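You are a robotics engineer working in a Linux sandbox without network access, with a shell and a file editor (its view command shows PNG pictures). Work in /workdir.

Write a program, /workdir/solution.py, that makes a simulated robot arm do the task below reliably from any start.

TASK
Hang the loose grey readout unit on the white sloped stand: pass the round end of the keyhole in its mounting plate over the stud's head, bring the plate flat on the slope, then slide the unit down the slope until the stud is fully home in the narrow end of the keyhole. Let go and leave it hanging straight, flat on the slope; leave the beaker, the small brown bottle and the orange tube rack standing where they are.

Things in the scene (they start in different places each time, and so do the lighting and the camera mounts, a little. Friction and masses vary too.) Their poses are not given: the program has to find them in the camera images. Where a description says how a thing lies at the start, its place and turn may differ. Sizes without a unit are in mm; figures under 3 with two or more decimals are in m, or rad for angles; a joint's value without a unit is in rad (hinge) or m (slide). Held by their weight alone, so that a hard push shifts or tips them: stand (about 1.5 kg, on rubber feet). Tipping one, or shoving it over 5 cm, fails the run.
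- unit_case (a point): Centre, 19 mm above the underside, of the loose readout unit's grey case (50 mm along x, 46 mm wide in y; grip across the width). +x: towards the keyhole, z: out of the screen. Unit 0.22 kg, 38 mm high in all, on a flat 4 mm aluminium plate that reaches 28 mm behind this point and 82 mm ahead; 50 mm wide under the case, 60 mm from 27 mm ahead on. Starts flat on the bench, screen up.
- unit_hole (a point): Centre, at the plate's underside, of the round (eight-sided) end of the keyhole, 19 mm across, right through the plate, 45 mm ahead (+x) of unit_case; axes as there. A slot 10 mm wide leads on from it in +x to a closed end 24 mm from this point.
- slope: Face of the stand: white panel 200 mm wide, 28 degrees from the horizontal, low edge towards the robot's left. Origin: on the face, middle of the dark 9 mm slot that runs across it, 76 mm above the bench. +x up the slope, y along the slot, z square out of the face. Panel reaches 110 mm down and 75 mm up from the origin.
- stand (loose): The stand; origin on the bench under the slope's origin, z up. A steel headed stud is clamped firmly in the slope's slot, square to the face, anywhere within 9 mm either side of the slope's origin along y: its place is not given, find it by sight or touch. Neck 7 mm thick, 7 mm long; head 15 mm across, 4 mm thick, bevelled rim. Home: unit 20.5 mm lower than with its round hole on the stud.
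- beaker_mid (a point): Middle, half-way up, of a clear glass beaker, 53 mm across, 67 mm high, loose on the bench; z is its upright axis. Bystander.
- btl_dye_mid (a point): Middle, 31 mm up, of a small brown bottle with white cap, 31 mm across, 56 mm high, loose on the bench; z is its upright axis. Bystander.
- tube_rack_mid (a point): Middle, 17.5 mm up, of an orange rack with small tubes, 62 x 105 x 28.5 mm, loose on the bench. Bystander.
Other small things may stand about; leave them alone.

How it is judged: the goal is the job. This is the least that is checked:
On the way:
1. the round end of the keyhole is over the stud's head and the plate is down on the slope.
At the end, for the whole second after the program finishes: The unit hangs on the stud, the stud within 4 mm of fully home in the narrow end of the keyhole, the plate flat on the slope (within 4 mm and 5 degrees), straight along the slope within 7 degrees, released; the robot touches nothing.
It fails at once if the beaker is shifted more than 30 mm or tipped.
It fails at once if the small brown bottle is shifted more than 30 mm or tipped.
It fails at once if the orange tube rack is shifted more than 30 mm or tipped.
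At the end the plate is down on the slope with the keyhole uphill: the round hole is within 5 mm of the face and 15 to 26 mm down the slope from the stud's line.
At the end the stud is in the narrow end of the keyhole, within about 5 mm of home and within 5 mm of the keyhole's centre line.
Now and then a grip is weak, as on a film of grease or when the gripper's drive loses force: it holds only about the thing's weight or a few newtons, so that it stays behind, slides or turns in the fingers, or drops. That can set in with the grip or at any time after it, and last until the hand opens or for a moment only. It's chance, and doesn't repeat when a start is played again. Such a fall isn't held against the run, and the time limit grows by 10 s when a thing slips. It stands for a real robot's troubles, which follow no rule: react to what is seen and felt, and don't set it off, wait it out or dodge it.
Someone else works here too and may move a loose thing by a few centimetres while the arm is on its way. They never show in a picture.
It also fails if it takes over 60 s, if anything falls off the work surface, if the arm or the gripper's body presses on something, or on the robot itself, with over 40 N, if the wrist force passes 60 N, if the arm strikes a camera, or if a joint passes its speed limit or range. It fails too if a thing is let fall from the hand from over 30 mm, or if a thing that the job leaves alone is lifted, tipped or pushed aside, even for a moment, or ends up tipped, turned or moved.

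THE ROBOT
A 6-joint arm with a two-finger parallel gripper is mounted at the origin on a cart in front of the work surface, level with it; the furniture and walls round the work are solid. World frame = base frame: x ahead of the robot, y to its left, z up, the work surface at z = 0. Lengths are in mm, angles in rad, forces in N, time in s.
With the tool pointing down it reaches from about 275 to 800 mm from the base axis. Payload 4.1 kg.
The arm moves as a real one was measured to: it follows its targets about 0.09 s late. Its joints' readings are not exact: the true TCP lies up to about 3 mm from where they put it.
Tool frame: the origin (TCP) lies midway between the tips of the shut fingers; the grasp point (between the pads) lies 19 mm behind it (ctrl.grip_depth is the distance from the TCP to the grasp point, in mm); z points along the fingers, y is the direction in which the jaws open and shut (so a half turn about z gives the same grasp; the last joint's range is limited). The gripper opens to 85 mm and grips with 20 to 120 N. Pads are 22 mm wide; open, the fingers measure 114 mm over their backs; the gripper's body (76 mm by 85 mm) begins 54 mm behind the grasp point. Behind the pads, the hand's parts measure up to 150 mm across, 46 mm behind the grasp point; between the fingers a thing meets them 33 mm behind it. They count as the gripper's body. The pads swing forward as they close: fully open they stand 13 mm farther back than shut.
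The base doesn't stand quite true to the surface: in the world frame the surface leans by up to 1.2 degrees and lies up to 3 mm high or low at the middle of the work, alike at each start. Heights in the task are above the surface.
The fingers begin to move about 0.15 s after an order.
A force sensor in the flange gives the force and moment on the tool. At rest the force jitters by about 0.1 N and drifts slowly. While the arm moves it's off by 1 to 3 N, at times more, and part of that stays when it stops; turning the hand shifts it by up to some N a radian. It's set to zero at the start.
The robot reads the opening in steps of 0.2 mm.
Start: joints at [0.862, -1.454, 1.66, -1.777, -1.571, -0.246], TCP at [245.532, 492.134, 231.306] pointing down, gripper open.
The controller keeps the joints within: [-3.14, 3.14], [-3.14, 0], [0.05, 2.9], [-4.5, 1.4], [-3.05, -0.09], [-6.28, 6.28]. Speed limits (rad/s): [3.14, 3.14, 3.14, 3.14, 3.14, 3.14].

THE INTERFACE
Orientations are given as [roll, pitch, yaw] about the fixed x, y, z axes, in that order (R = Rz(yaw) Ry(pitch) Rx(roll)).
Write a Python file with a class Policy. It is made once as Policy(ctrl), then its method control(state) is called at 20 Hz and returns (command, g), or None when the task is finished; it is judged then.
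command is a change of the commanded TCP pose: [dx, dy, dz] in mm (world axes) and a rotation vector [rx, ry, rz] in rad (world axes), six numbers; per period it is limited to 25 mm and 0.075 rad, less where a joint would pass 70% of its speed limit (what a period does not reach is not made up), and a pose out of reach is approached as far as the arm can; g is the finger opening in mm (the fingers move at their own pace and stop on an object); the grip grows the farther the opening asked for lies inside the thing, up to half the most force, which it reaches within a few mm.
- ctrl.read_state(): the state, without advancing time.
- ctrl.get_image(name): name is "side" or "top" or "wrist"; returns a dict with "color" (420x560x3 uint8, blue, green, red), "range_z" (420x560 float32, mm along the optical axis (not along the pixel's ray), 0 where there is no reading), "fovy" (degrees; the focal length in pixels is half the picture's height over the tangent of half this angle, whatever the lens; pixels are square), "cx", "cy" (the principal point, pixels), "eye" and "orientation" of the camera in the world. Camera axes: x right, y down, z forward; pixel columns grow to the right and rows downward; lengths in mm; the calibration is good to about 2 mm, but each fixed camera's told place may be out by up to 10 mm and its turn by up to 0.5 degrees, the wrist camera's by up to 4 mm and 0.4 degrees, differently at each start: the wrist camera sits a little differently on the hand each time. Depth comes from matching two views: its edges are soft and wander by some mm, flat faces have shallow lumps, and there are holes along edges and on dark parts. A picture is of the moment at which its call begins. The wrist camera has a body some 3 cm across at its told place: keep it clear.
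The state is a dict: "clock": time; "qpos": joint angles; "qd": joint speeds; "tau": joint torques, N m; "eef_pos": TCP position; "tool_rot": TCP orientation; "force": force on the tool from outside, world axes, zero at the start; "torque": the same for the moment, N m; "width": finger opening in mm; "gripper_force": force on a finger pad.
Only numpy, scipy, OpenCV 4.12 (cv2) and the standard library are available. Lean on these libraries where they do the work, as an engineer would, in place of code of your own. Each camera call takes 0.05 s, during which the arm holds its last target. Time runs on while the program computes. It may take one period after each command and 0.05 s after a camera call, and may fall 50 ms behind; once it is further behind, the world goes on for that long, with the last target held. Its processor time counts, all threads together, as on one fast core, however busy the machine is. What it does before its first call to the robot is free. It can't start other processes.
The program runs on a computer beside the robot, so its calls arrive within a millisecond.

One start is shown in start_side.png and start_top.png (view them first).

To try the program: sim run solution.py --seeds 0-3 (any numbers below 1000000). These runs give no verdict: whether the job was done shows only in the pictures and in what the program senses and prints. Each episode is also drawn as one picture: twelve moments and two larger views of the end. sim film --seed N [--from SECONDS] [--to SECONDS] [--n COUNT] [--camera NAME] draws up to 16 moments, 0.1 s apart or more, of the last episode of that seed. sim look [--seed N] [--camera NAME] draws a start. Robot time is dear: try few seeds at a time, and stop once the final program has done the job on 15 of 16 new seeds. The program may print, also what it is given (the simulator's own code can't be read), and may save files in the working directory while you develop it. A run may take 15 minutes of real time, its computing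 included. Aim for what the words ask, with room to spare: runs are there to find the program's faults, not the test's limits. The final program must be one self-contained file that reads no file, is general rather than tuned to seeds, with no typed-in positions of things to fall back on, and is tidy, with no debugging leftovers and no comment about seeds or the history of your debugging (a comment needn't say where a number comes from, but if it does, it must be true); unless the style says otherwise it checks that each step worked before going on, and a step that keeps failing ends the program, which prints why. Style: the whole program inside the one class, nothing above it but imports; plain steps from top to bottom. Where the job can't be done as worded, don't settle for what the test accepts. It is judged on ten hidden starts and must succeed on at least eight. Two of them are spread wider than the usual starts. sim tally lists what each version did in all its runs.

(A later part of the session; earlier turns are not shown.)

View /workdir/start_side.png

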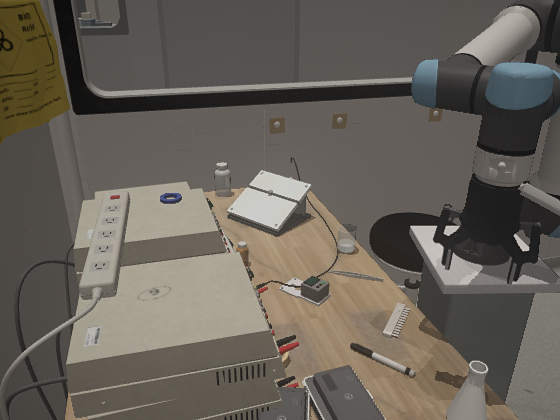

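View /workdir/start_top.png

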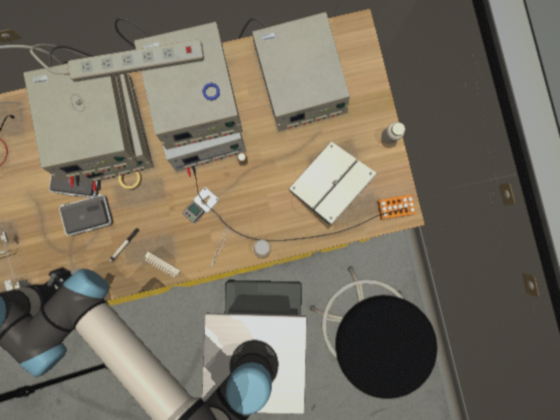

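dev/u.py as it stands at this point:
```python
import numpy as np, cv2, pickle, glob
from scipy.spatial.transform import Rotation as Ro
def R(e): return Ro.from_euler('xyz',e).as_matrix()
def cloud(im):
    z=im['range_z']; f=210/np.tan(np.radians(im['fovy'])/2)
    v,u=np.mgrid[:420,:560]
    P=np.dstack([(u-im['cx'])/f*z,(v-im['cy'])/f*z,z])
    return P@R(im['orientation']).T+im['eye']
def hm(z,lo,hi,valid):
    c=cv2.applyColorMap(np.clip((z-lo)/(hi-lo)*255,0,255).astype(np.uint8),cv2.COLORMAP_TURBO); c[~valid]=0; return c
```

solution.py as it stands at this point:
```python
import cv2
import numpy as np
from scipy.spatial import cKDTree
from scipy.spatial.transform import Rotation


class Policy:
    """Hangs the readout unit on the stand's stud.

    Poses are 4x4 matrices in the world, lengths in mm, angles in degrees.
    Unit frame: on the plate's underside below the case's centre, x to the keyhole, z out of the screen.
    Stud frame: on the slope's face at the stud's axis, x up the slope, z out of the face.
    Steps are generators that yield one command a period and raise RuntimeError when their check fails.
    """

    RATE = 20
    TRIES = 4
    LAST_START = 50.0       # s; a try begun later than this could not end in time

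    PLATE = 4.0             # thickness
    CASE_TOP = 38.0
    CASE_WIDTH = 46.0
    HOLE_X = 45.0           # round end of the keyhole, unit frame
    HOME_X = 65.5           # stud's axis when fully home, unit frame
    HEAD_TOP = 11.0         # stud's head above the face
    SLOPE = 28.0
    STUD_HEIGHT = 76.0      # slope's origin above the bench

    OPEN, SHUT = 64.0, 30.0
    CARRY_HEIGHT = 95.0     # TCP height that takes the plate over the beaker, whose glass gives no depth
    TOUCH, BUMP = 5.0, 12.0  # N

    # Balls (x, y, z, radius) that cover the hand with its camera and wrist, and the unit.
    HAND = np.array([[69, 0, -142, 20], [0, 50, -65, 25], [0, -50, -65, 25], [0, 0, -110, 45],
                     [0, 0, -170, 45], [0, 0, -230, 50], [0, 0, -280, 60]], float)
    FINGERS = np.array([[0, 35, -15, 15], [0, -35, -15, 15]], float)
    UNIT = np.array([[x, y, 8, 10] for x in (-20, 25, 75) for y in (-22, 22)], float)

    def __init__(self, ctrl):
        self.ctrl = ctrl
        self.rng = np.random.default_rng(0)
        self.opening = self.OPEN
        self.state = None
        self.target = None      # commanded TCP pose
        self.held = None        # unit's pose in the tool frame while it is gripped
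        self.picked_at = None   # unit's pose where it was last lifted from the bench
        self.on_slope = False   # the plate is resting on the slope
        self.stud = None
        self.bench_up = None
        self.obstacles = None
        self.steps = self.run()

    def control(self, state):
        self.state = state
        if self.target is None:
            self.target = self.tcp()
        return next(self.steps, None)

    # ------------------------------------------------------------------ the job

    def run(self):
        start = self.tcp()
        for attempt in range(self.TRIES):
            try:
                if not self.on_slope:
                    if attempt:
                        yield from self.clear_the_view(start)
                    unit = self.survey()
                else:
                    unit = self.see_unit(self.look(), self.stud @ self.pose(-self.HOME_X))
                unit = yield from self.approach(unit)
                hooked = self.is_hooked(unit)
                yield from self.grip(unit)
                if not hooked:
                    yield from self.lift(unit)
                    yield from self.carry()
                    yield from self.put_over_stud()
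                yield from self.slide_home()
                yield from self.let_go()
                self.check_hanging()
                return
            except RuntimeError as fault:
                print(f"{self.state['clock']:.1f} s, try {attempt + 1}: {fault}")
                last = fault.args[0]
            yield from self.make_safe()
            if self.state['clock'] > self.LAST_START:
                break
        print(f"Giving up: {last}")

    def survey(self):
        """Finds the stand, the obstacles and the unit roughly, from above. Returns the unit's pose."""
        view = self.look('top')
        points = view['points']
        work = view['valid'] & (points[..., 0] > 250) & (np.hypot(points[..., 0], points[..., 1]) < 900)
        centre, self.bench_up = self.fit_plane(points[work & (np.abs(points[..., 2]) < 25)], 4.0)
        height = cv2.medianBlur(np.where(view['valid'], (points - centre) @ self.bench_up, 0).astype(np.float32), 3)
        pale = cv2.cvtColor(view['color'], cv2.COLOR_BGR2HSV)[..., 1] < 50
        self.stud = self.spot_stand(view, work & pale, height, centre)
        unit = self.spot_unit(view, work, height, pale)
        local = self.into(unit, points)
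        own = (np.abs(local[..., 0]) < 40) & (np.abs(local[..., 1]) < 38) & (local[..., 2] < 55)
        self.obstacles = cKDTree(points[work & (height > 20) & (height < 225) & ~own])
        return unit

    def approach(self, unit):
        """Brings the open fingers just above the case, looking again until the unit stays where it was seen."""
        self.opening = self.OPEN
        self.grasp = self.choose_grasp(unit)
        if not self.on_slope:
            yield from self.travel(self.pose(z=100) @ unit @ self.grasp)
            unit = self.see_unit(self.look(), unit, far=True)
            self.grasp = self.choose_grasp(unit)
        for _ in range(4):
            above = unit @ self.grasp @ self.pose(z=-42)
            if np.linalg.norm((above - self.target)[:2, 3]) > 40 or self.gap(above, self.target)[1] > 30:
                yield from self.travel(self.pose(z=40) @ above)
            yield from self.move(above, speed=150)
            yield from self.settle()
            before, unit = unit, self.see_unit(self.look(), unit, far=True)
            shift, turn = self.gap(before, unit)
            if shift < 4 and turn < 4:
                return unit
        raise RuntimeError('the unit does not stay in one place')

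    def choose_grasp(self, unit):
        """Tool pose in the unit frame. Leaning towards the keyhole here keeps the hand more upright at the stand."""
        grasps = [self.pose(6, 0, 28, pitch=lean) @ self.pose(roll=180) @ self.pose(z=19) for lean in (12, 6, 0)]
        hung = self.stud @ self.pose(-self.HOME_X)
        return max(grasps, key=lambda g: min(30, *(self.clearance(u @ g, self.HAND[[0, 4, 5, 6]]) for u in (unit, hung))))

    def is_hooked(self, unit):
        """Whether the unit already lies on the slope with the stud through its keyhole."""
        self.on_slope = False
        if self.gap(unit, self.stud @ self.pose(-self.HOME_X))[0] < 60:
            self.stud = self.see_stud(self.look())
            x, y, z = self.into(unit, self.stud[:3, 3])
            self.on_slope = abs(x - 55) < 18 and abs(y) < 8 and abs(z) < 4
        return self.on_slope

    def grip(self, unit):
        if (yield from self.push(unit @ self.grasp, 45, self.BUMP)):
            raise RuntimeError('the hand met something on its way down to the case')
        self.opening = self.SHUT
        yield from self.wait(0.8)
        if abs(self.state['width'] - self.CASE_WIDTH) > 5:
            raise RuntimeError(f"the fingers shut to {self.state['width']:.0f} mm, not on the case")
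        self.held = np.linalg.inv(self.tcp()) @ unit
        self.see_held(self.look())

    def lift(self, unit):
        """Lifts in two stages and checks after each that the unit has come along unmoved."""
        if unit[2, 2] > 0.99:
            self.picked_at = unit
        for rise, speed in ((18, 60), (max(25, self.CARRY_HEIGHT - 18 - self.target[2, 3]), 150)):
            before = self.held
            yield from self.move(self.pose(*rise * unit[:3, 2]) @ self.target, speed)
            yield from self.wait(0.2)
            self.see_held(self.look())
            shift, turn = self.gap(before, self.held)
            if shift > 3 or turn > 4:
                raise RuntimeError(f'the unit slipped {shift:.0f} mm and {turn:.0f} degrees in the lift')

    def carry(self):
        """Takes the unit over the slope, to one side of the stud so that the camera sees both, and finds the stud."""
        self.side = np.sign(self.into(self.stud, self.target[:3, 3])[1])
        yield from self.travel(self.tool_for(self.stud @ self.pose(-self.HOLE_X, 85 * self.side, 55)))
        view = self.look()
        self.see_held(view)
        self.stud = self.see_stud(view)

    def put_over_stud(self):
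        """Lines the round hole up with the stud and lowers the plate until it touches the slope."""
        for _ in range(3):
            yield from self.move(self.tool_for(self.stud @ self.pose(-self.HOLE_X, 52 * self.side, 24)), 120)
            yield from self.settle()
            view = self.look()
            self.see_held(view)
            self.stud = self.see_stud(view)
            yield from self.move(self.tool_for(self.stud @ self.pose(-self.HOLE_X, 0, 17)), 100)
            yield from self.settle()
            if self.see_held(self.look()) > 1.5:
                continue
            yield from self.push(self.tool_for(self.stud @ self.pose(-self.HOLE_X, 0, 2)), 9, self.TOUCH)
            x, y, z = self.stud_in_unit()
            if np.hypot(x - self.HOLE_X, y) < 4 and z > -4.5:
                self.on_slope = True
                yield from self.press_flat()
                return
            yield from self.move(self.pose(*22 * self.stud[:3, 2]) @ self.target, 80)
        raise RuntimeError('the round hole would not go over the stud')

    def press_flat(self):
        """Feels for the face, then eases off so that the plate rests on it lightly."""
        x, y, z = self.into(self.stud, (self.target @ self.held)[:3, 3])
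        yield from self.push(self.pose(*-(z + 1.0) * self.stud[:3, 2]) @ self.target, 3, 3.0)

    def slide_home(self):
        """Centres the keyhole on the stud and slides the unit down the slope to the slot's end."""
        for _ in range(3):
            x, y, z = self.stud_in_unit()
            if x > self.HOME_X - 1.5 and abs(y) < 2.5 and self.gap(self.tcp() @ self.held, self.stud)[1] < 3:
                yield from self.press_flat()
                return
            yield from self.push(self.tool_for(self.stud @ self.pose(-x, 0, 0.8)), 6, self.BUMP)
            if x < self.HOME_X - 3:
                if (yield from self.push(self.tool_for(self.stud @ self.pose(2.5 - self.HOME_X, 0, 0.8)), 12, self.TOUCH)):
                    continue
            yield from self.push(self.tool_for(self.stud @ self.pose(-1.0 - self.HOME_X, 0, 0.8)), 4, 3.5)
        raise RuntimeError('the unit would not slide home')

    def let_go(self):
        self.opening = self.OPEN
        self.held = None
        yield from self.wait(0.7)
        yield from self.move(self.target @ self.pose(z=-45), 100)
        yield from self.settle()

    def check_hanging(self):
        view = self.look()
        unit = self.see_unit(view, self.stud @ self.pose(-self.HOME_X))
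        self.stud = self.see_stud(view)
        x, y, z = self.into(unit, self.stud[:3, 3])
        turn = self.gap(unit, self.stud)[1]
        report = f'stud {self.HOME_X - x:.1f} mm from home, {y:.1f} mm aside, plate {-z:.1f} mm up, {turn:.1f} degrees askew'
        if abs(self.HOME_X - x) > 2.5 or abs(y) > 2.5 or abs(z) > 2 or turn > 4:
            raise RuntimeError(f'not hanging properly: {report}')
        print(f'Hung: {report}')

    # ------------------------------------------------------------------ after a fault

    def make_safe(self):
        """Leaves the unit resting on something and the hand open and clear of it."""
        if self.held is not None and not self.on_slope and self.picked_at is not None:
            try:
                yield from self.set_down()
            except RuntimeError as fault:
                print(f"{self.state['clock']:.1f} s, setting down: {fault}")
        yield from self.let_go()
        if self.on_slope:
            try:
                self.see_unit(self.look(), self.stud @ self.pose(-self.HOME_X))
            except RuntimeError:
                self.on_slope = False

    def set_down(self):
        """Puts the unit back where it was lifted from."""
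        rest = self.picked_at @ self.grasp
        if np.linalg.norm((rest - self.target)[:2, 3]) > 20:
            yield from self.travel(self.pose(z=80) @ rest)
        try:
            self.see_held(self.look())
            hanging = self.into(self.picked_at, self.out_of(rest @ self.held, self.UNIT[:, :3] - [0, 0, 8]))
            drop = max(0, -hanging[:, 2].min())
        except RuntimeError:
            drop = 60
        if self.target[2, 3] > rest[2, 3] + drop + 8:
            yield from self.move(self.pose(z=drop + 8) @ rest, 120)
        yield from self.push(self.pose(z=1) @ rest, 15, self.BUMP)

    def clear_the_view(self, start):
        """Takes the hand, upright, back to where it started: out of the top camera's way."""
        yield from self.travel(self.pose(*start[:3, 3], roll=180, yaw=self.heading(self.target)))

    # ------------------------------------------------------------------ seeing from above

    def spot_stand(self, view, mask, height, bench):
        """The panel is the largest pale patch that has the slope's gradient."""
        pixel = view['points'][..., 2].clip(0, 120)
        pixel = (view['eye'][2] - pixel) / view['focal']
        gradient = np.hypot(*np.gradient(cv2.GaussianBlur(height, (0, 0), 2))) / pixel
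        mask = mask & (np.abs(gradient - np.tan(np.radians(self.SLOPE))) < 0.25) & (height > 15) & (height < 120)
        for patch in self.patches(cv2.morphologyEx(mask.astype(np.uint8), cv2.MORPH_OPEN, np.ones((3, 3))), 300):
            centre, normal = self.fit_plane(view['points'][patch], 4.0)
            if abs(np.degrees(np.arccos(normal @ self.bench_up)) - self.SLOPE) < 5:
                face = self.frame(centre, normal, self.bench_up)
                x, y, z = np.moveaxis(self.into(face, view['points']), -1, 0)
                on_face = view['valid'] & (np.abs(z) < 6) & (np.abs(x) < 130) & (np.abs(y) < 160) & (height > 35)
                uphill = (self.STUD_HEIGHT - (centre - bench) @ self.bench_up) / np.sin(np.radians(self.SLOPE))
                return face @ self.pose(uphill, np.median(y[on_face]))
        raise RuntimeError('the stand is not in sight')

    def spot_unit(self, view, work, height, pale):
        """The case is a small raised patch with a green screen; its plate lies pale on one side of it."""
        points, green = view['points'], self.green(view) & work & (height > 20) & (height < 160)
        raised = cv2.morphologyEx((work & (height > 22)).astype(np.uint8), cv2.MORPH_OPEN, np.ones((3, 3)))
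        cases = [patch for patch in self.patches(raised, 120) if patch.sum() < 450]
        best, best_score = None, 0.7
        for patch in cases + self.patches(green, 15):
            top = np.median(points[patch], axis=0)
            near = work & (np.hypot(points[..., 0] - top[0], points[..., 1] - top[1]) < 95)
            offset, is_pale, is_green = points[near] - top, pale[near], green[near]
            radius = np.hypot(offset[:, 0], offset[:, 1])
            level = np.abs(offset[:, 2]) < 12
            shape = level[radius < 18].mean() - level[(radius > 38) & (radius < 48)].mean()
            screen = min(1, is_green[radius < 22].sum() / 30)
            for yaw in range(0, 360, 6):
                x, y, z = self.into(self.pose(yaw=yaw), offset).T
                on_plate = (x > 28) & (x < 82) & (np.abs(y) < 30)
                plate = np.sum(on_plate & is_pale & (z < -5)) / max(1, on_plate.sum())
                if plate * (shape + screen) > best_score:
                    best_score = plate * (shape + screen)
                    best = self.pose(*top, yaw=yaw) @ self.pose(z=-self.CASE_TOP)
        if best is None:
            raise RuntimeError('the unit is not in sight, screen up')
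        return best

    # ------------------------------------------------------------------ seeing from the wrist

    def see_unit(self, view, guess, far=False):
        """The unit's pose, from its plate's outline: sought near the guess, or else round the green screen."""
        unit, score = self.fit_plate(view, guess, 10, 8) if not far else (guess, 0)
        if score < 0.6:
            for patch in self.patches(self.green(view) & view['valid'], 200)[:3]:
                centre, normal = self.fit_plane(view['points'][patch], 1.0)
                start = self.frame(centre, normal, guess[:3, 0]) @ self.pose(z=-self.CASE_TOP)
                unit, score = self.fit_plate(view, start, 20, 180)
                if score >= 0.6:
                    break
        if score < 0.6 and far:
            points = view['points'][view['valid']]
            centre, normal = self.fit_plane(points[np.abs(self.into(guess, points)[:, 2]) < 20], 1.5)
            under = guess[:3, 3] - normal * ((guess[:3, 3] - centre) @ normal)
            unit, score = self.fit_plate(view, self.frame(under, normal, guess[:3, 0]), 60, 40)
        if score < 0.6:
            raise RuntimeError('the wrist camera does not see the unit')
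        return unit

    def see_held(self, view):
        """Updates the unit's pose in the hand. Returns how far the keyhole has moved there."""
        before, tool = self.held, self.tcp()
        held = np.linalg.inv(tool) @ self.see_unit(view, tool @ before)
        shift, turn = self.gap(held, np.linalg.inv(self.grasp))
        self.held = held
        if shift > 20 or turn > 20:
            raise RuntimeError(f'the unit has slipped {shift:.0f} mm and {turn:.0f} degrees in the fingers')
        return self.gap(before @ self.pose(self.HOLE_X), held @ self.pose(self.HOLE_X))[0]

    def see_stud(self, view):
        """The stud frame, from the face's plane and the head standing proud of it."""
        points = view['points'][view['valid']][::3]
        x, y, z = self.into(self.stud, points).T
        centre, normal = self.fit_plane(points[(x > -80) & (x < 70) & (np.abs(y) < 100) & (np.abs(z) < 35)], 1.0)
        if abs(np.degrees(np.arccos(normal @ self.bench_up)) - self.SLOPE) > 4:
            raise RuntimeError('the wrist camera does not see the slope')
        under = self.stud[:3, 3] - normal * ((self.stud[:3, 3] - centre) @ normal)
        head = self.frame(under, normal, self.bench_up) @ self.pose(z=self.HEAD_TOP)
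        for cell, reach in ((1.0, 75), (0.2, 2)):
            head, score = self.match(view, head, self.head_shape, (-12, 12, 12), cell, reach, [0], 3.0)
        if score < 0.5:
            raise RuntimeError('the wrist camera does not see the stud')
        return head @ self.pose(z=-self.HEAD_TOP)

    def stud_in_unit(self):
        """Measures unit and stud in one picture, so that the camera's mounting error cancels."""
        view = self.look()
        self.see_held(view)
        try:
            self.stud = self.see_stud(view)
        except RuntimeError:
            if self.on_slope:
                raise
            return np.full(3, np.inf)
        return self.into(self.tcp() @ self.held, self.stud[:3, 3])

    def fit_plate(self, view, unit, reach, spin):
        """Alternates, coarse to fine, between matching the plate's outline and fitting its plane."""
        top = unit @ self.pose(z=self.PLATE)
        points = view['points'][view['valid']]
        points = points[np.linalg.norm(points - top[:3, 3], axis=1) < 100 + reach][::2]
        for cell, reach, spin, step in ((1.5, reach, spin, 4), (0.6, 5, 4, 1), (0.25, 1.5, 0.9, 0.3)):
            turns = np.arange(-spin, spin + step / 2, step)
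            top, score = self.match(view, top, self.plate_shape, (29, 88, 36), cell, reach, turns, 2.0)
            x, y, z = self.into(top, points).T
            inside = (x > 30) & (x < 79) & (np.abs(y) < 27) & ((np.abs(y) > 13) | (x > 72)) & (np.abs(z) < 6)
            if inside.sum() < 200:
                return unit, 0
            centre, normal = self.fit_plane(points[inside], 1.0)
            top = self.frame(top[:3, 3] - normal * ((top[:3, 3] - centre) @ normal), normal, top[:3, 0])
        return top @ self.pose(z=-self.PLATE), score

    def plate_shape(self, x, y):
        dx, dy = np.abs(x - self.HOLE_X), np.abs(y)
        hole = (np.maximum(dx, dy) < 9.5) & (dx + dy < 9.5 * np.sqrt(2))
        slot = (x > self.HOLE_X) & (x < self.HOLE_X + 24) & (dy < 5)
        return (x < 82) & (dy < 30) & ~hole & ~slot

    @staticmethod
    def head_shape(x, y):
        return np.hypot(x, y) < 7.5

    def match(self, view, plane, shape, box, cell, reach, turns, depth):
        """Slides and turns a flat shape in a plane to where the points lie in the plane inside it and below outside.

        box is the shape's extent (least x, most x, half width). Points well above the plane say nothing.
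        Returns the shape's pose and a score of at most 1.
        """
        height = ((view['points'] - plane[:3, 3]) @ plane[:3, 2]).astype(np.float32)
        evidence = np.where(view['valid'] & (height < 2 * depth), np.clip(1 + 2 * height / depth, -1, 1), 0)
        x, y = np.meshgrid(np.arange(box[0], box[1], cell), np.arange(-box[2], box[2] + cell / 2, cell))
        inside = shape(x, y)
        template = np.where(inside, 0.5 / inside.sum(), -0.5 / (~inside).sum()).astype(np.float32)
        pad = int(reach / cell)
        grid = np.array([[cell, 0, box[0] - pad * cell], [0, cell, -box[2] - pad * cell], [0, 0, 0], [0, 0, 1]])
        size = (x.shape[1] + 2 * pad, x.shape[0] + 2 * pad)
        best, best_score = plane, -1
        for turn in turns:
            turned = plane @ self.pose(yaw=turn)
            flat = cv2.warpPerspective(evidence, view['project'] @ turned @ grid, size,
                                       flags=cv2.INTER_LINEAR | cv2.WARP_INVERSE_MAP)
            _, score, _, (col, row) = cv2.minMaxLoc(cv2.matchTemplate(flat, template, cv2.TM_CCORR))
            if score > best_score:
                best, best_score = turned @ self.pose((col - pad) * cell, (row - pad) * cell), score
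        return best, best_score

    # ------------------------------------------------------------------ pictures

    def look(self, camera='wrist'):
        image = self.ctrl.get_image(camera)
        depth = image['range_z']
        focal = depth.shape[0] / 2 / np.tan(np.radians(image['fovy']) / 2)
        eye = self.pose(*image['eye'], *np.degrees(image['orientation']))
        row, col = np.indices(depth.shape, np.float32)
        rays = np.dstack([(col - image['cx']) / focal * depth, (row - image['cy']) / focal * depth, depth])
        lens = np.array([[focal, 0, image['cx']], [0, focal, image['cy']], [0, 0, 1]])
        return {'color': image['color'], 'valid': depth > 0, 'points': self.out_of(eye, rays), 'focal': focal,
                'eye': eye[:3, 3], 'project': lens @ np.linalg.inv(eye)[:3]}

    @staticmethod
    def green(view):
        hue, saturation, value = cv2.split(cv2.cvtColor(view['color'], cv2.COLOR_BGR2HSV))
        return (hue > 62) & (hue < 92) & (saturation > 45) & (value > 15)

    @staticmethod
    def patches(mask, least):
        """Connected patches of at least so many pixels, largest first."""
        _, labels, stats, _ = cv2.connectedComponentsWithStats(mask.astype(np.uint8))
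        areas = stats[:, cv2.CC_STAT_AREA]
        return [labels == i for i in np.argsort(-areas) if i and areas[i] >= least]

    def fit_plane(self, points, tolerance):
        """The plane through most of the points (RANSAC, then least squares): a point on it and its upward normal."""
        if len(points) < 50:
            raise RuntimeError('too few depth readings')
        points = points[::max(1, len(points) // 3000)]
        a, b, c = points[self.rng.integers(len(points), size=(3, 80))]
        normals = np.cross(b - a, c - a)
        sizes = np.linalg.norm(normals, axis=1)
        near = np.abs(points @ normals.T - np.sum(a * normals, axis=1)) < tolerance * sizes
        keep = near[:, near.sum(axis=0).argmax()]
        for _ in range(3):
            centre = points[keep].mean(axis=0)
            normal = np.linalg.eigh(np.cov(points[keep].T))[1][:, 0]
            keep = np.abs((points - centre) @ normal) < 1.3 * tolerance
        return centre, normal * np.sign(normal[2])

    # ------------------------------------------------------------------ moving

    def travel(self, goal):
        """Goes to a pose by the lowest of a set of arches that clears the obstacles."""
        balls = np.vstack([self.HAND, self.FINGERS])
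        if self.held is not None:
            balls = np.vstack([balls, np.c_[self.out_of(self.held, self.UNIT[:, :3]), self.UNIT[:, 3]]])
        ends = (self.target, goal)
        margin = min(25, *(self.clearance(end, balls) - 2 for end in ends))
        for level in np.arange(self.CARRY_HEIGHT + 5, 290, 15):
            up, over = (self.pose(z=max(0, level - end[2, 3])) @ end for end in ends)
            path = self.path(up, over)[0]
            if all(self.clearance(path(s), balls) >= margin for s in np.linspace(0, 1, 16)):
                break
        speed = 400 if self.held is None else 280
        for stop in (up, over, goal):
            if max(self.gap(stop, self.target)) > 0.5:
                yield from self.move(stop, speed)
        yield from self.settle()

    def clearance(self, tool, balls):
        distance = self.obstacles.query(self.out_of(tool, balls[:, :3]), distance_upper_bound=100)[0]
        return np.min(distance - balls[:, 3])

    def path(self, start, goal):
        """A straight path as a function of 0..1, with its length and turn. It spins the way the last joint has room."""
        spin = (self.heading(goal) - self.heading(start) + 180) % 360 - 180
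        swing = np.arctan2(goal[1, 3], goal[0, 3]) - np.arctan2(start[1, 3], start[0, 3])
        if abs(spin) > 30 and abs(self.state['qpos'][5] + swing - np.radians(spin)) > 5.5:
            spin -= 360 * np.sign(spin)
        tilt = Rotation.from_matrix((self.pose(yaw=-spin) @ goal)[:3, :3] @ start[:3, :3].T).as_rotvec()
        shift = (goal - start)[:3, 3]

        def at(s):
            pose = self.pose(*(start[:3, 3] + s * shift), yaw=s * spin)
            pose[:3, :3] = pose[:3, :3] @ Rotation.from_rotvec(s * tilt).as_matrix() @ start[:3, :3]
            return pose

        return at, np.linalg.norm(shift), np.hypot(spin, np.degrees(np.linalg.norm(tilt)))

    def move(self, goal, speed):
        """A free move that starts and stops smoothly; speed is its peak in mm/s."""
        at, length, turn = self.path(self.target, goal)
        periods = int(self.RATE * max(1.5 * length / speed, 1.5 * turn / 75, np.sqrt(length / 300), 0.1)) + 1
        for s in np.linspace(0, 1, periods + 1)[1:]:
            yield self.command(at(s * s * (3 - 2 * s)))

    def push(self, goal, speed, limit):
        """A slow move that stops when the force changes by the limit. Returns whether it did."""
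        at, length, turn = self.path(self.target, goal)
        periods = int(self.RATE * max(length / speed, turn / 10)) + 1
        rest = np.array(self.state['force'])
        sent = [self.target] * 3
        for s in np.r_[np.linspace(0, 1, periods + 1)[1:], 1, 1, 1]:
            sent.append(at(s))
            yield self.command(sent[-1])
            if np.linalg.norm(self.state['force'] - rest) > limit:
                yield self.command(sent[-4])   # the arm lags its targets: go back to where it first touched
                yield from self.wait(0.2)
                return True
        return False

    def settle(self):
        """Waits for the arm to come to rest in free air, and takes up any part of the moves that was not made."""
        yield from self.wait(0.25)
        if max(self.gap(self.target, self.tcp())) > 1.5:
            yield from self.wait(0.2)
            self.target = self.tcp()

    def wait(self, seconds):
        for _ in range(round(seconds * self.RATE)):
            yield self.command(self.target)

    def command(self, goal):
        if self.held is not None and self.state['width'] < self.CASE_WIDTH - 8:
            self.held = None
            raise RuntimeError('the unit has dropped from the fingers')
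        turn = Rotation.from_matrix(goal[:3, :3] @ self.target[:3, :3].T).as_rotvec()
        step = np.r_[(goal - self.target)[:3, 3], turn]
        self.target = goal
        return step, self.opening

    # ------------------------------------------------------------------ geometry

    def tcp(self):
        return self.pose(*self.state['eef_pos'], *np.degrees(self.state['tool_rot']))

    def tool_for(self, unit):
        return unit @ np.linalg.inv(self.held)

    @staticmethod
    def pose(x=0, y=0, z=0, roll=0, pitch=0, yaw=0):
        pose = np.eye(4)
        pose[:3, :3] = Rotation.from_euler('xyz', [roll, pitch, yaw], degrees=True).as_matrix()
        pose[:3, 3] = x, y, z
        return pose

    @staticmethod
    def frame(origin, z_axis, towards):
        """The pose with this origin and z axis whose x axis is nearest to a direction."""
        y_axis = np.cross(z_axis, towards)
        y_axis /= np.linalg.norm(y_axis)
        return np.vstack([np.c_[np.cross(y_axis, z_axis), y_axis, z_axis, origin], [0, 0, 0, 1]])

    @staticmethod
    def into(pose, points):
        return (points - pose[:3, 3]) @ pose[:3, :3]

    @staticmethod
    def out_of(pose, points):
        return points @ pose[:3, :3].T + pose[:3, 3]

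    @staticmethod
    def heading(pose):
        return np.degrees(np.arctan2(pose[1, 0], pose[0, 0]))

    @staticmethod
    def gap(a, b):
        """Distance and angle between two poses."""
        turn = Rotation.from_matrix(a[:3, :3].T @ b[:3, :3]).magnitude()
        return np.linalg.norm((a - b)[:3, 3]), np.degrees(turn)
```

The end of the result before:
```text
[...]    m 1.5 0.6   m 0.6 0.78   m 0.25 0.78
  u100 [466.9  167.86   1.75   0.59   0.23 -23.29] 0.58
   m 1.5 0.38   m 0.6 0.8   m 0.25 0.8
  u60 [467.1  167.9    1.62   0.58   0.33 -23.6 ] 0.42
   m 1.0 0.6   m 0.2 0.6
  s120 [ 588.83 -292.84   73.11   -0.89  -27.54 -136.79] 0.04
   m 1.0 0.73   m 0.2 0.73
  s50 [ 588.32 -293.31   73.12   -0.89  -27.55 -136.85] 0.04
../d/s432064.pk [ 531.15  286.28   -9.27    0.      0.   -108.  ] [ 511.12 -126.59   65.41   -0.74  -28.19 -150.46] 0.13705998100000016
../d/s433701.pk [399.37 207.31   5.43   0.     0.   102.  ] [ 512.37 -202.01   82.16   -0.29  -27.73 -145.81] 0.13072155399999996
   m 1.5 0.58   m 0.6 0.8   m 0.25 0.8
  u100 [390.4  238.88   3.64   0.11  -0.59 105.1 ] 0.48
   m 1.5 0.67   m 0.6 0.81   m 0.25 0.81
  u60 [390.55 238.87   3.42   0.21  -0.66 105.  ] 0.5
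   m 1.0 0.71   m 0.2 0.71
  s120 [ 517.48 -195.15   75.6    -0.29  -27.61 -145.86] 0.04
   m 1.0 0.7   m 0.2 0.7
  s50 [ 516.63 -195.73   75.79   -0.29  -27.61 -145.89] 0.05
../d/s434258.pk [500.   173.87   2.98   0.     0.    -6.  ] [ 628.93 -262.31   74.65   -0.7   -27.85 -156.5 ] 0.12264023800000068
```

```bash
cd /workdir; python3 - <<'E'
s=open('solution.py').read()
old=s[s.index("        unit, score = self.fit_plate(view, guess, 10, 8) if"):s.index("    def see_held")]
new='''        for start, reach, spin in self.unit_guesses(view, guess, far):
            unit, score = self.fit_plate(view, start, reach, spin)
            if score > 0.58:
                return unit
        raise RuntimeError('the wrist camera does not see the unit')

    def unit_guesses(self, view, guess, far):
        """Places to seek the plate, cheapest first, each with how far to slide and turn."""
        if not far:
            yield guess, 10, 8
        for patch in self.patches(self.green(view) & view['valid'], 200)[:3]:
            centre, normal = self.fit_plane(view['points'][patch], 1.0)
            start = self.frame(centre, normal, guess[:3, 0]) @ self.pose(z=-self.CASE_TOP)
            yield start, 20, 20
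            yield start, 20, 180
        if far:
            points = view['points'][view['valid']]
            centre, normal = self.fit_plane(points[np.abs(self.into(guess, points)[:, 2]) < 20], 1.5)
            under = guess[:3, 3] - normal * ((guess[:3, 3] - centre) @ normal)
            yield self.frame(under, normal, guess[:3, 0]), 60, 40

'''
open('solution.py','w').write(s.replace(old,new))
E
cat > dev/wrap.txt <<'E'

import pickle, inspect
_P=Policy
np.set_printoptions(precision=1,suppress=True,linewidth=200)
def d6(T): return np.r_[T[:3,3],Rotation.from_matrix(T[:3,:3]).as_euler('xyz',degrees=True)]
class _C:
    def __init__(s,c): s.c=c; s.ims=[]
    def get_image(s,n):
        im=s.c.get_image(n); s.ims.append((n,im,s.p.state,s.p.held,s.p.stud)); return im
class Policy(_P):
    def __init__(s,c):
        c=_C(c); c.p=s; super().__init__(c); s.tr=[]
    def L(s,*a): print('%.1f'%s.state['clock'],*a)
    def control(s,st):
        r=super().control(st); s.tr.append((st,s.target))
        if r is None or (st['clock']>59 and len(s.tr)%20==0):
            pickle.dump((s.ctrl.ims,s.tr),open('/workdir/d/r%d.pk'%(s.ctrl.ims[0][1]['eye'][0]*1000),'wb'))
            if r is None: print('log r%d'%(s.ctrl.ims[0][1]['eye'][0]*1000))
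        return r
    def fit_plate(s,*a):
        r=super().fit_plate(*a); s.sc=r[1]
        if r[1]<.65: s.L('  low plate score %.2f'%r[1],a[2:])
        return r
    def see_unit(s,*a,**k):
        r=super().see_unit(*a,**k)
        if s.held is None: s.L('unit',d6(r),'%.2f'%s.sc)
        else: s.L('held',d6(s.grasp@np.linalg.inv(s.tcp())@r),'%.2f'%s.sc,'w%.1f g%.0f'%(s.state['width'],s.state['gripper_force']),s.state['force'])
        return r
    def see_stud(s,v):
        r=super().see_stud(v); s.L('stud',d6(r), '' if s.held is None else d6(np.linalg.inv(s.tcp()@s.held)@r)); return r
    def push(s,g,sp,l):
        n=len(s.tr); r=yield from super().push(g,sp,l)
        s.L('  push',sp,r,'left',s.gap(g,s.target)[0].round(1),'peak %.1f'%max(np.linalg.norm(t[0]['force']-s.tr[n][0]['force']) for t in s.tr[n:])); return r
E
cat > dev/go.sh <<'E'
cd /workdir; cat solution.py dev/wrap.txt > dev/dbg.py; sim run dev/dbg.py --seeds $1
E
bash dev/go.sh 0-1
```

```text
seed 0: ran (26.46 s, 3.36 s of it while the program computed)
  peaks (forces smoothed over 0.04 s; joint_speed as a share of its limit): {'wrist_N': 9.5, 'joint_speed': 0.36}
  printed:
    4.5 unit [491.8 175.3   2.9   1.    0.1  -6.9] 0.73
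    5.5 unit [491.8 174.8   2.8   1.1   0.2  -6.9] 0.75
    6.9   push 45 False left 0.0 peak 1.1
    7.7 held [-0.  -2.1 -0.7  0.1 -0.1  0.3] 0.79 w45.1 g63 [ 4.7 -3.5  3.5]
    8.6 held [-0.3 -1.9 -0.7  0.1 -0.1  0.2] 0.78 w45.1 g62 [ 3.9 -4.2 -3.1]
    9.6 held [-0.3 -1.4 -0.8  0.1 -0.1  0.1] 0.80 w45.1 g62 [ 4.  -4.6 -3.9]
    13.1 held [-0.2 -3.3 -0.7  0.  -0.1  1.2] 0.80 w45.1 g62 [-5.3 -9.  -0.3]
    13.1 stud [ 631.4 -264.8   74.    -0.6  -27.7 -155.7] [ 44.1  89.8 -54.6   0.5   0.1  -0.3]
    14.2 held [-0.2 -2.5 -0.9  0.1 -0.2  0.6] 0.82 w45.1 g62 [-5.7 -7.9 -0.5]
    14.2 stud [ 630.8 -265.5   74.1   -0.6  -27.7 -155.7] [ 45.2  52.1 -24.1  -0.    0.1   0.6]
    15.4 held [-0.2 -2.7 -0.9  0.1 -0.2  0.9] 0.82 w45.1 g62 [-5.8 -8.8 -0.3]
    17.5   push 9 False left 0.0 peak 1.0
    17.5 held [ 0.1 -2.3 -0.8  0.  -0.1  0.5] 0.75 w45.1 g62 [-5.5 -9.9 -0.7]
    17.5 stud [ 630.6 -266.5   73.8   -0.6  -27.8 -155.7] [45.2  0.8 -2.3  0.1 -0.1  0.3]
    19.0   push 3 True left 1.2 peak 3.6
    19.0 held [ 0.1 -2.5 -0.8  0.  -0.2  0.8] 0.77 w45.1 g62 [-4.7 -9.1  0.2]
    19.0 stud [ 630.5 -266.3   73.8   -0.6  -27.7 -155.7] [45.2  0.6 -0.   0.1 -0.   0.1]
    19.6   push 6 False left 0.0 peak 1.1
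    21.3   push 12 False left 0.0 peak 1.6
    22.3   push 4 False left 0.0 peak 2.2
    22.3 held [-0.  -2.5 -0.8  0.1 -0.2  0.8] 0.80 w45.1 g62 [-7.8 -8.7  0.5]
    22.3 stud [ 630.9 -266.4   73.6   -0.6  -27.7 -155.7] [66.1  0.3 -0.6 -0.   0.1 -0. ]
    23.3   push 3 True left 1.1 peak 3.7
    24.9 unit [ 684.4 -242.5   42.9   -0.7  -27.8 -155.7] 0.78
    24.9 stud [ 631.2 -266.5   73.6   -0.6  -27.7 -155.7] 
    Hung: stud -0.4 mm from home, -0.1 mm aside, plate 0.1 mm up, 0.1 degrees askew
    log r434258
seed 1: ran (24.87 s, 2.37 s of it while the program computed)
  peaks (forces smoothed over 0.04 s; joint_speed as a share of its limit): {'wrist_N': 9.76, 'joint_speed': 0.33}
  printed:
    3.7 unit [467.6 168.2   2.2   0.7   0.3 -23.7] 0.80
    4.7 unit [467.8 167.3   2.    0.7   0.2 -23.4] 0.82
    6.0   push 45 False left 0.0 peak 1.4
    6.8 held [-0.   1.8 -0.5 -0.   0.1 -0.7] 0.83 w45.1 g63 [-4.8  0.3  5.3]
    7.8 held [-0.3  1.3 -0.6 -0.  -0.  -0.4] 0.82 w45.1 g62 [-4.   0.4 -2.3]
    8.8 held [-0.2  1.3 -0.6  0.   0.  -0.5] 0.79 w45.1 g62 [-4.5  0.8 -2.1]
    11.6 held [-0.2  1.5 -0.7 -0.  -0.1 -0.8] 0.79 w45.1 g62 [-2.2  7.3 -2.9]
    11.6 stud [ 587.8 -291.3   73.1   -0.9  -27.5 -136.8] [ 49.7 102.8 -47.4   0.3  -0.2   0.8]
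    12.9 held [-0.2  1.9 -0.5  0.1  0.1 -0.5] 0.82 w45.1 g62 [-2.9  7.9 -2.5]
    12.9 stud [ 588.  -292.5   73.1   -0.9  -27.5 -136.8] [ 46.1  52.5 -24.2  -0.   -0.1  -0.3]
    14.2 held [-0.2  1.9 -0.5  0.   0.2 -0.5] 0.82 w45.1 g62 [-2.5  7.8 -2.8]
    16.3   push 9 False left 0.0 peak 1.3
    16.3 held [ 0.   1.6 -0.6  0.   0.  -0.5] 0.75 w45.1 g62 [-3.3  7.1 -2.5]
    16.3 stud [ 587.8 -293.5   73.2   -0.9  -27.5 -136.8] [45.7  1.  -2.   0.1  0.1 -0. ]
    17.6   push 3 True left 1.0 peak 4.4
    17.6 held [ 0.   1.8 -0.6  0.1  0.  -0.4] 0.76 w45.1 g62 [-2.6  7.9 -1.6]
    17.6 stud [ 587.5 -292.9   73.1   -0.9  -27.5 -136.7] [45.5  0.1 -0.  -0.   0.1 -0. ]
    18.2   push 6 False left 0.0 peak 1.4
    19.8   push 12 False left 0.0 peak 1.5
    20.9   push 4 False left 0.0 peak 2.7
    20.9 held [ 0.   1.5 -0.5  0.   0.1 -0.4] 0.79 w45.1 g62 [-5.   5.1 -1.7]
    20.9 stud [ 588.3 -293.3   72.9   -0.9  -27.5 -136.9] [65.9  1.1 -0.5  0.1 -0.  -0.1]
    21.7   push 3 True left 1.1 peak 4.1
    23.3 unit [ 630.8 -252.7   42.5   -0.8  -27.6 -137.2] 0.78
    23.3 stud [ 588.4 -293.    73.    -0.9  -27.5 -136.8] 
    Hung: stud -0.4 mm from home, 0.8 mm aside, plate 0.1 mm up, 0.4 degrees askew
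    log r429067
seed 0 drawn, picture: /workdir/pics/film_11_0.png
seed 1 drawn, picture: /workdir/pics/film_11_1.png
2 run
```

View /workdir/pics/film_11_0.png

```bash
cd /workdir; cat > dev/show.py <<'E'
from u import *
import sys
ims,tr=pickle.load(open(f'../d/{sys.argv[1]}.pk','rb'))
a,b=(float(x) for x in sys.argv[2:4]) if len(sys.argv)>2 else (0,99)
T=[]
for n,im,st,*_ in ims:
    if a<=st['clock']<=b:
        c=im['color'].copy();cv2.putText(c,'%.1f'%st['clock'],(5,25),0,.8,(0,0,255),2);T.append(c)
T=T[:16]
while len(T)%4:T.append(T[0]*0)
cv2.imwrite('../m.png',cv2.resize(np.vstack([np.hstack(T[i:i+4]) for i in range(0,len(T),4)]),None,fx=.8,fy=.8,interpolation=cv2.INTER_AREA))
E
cd dev; python3 show.py r434258
```

View /workdir/m.png

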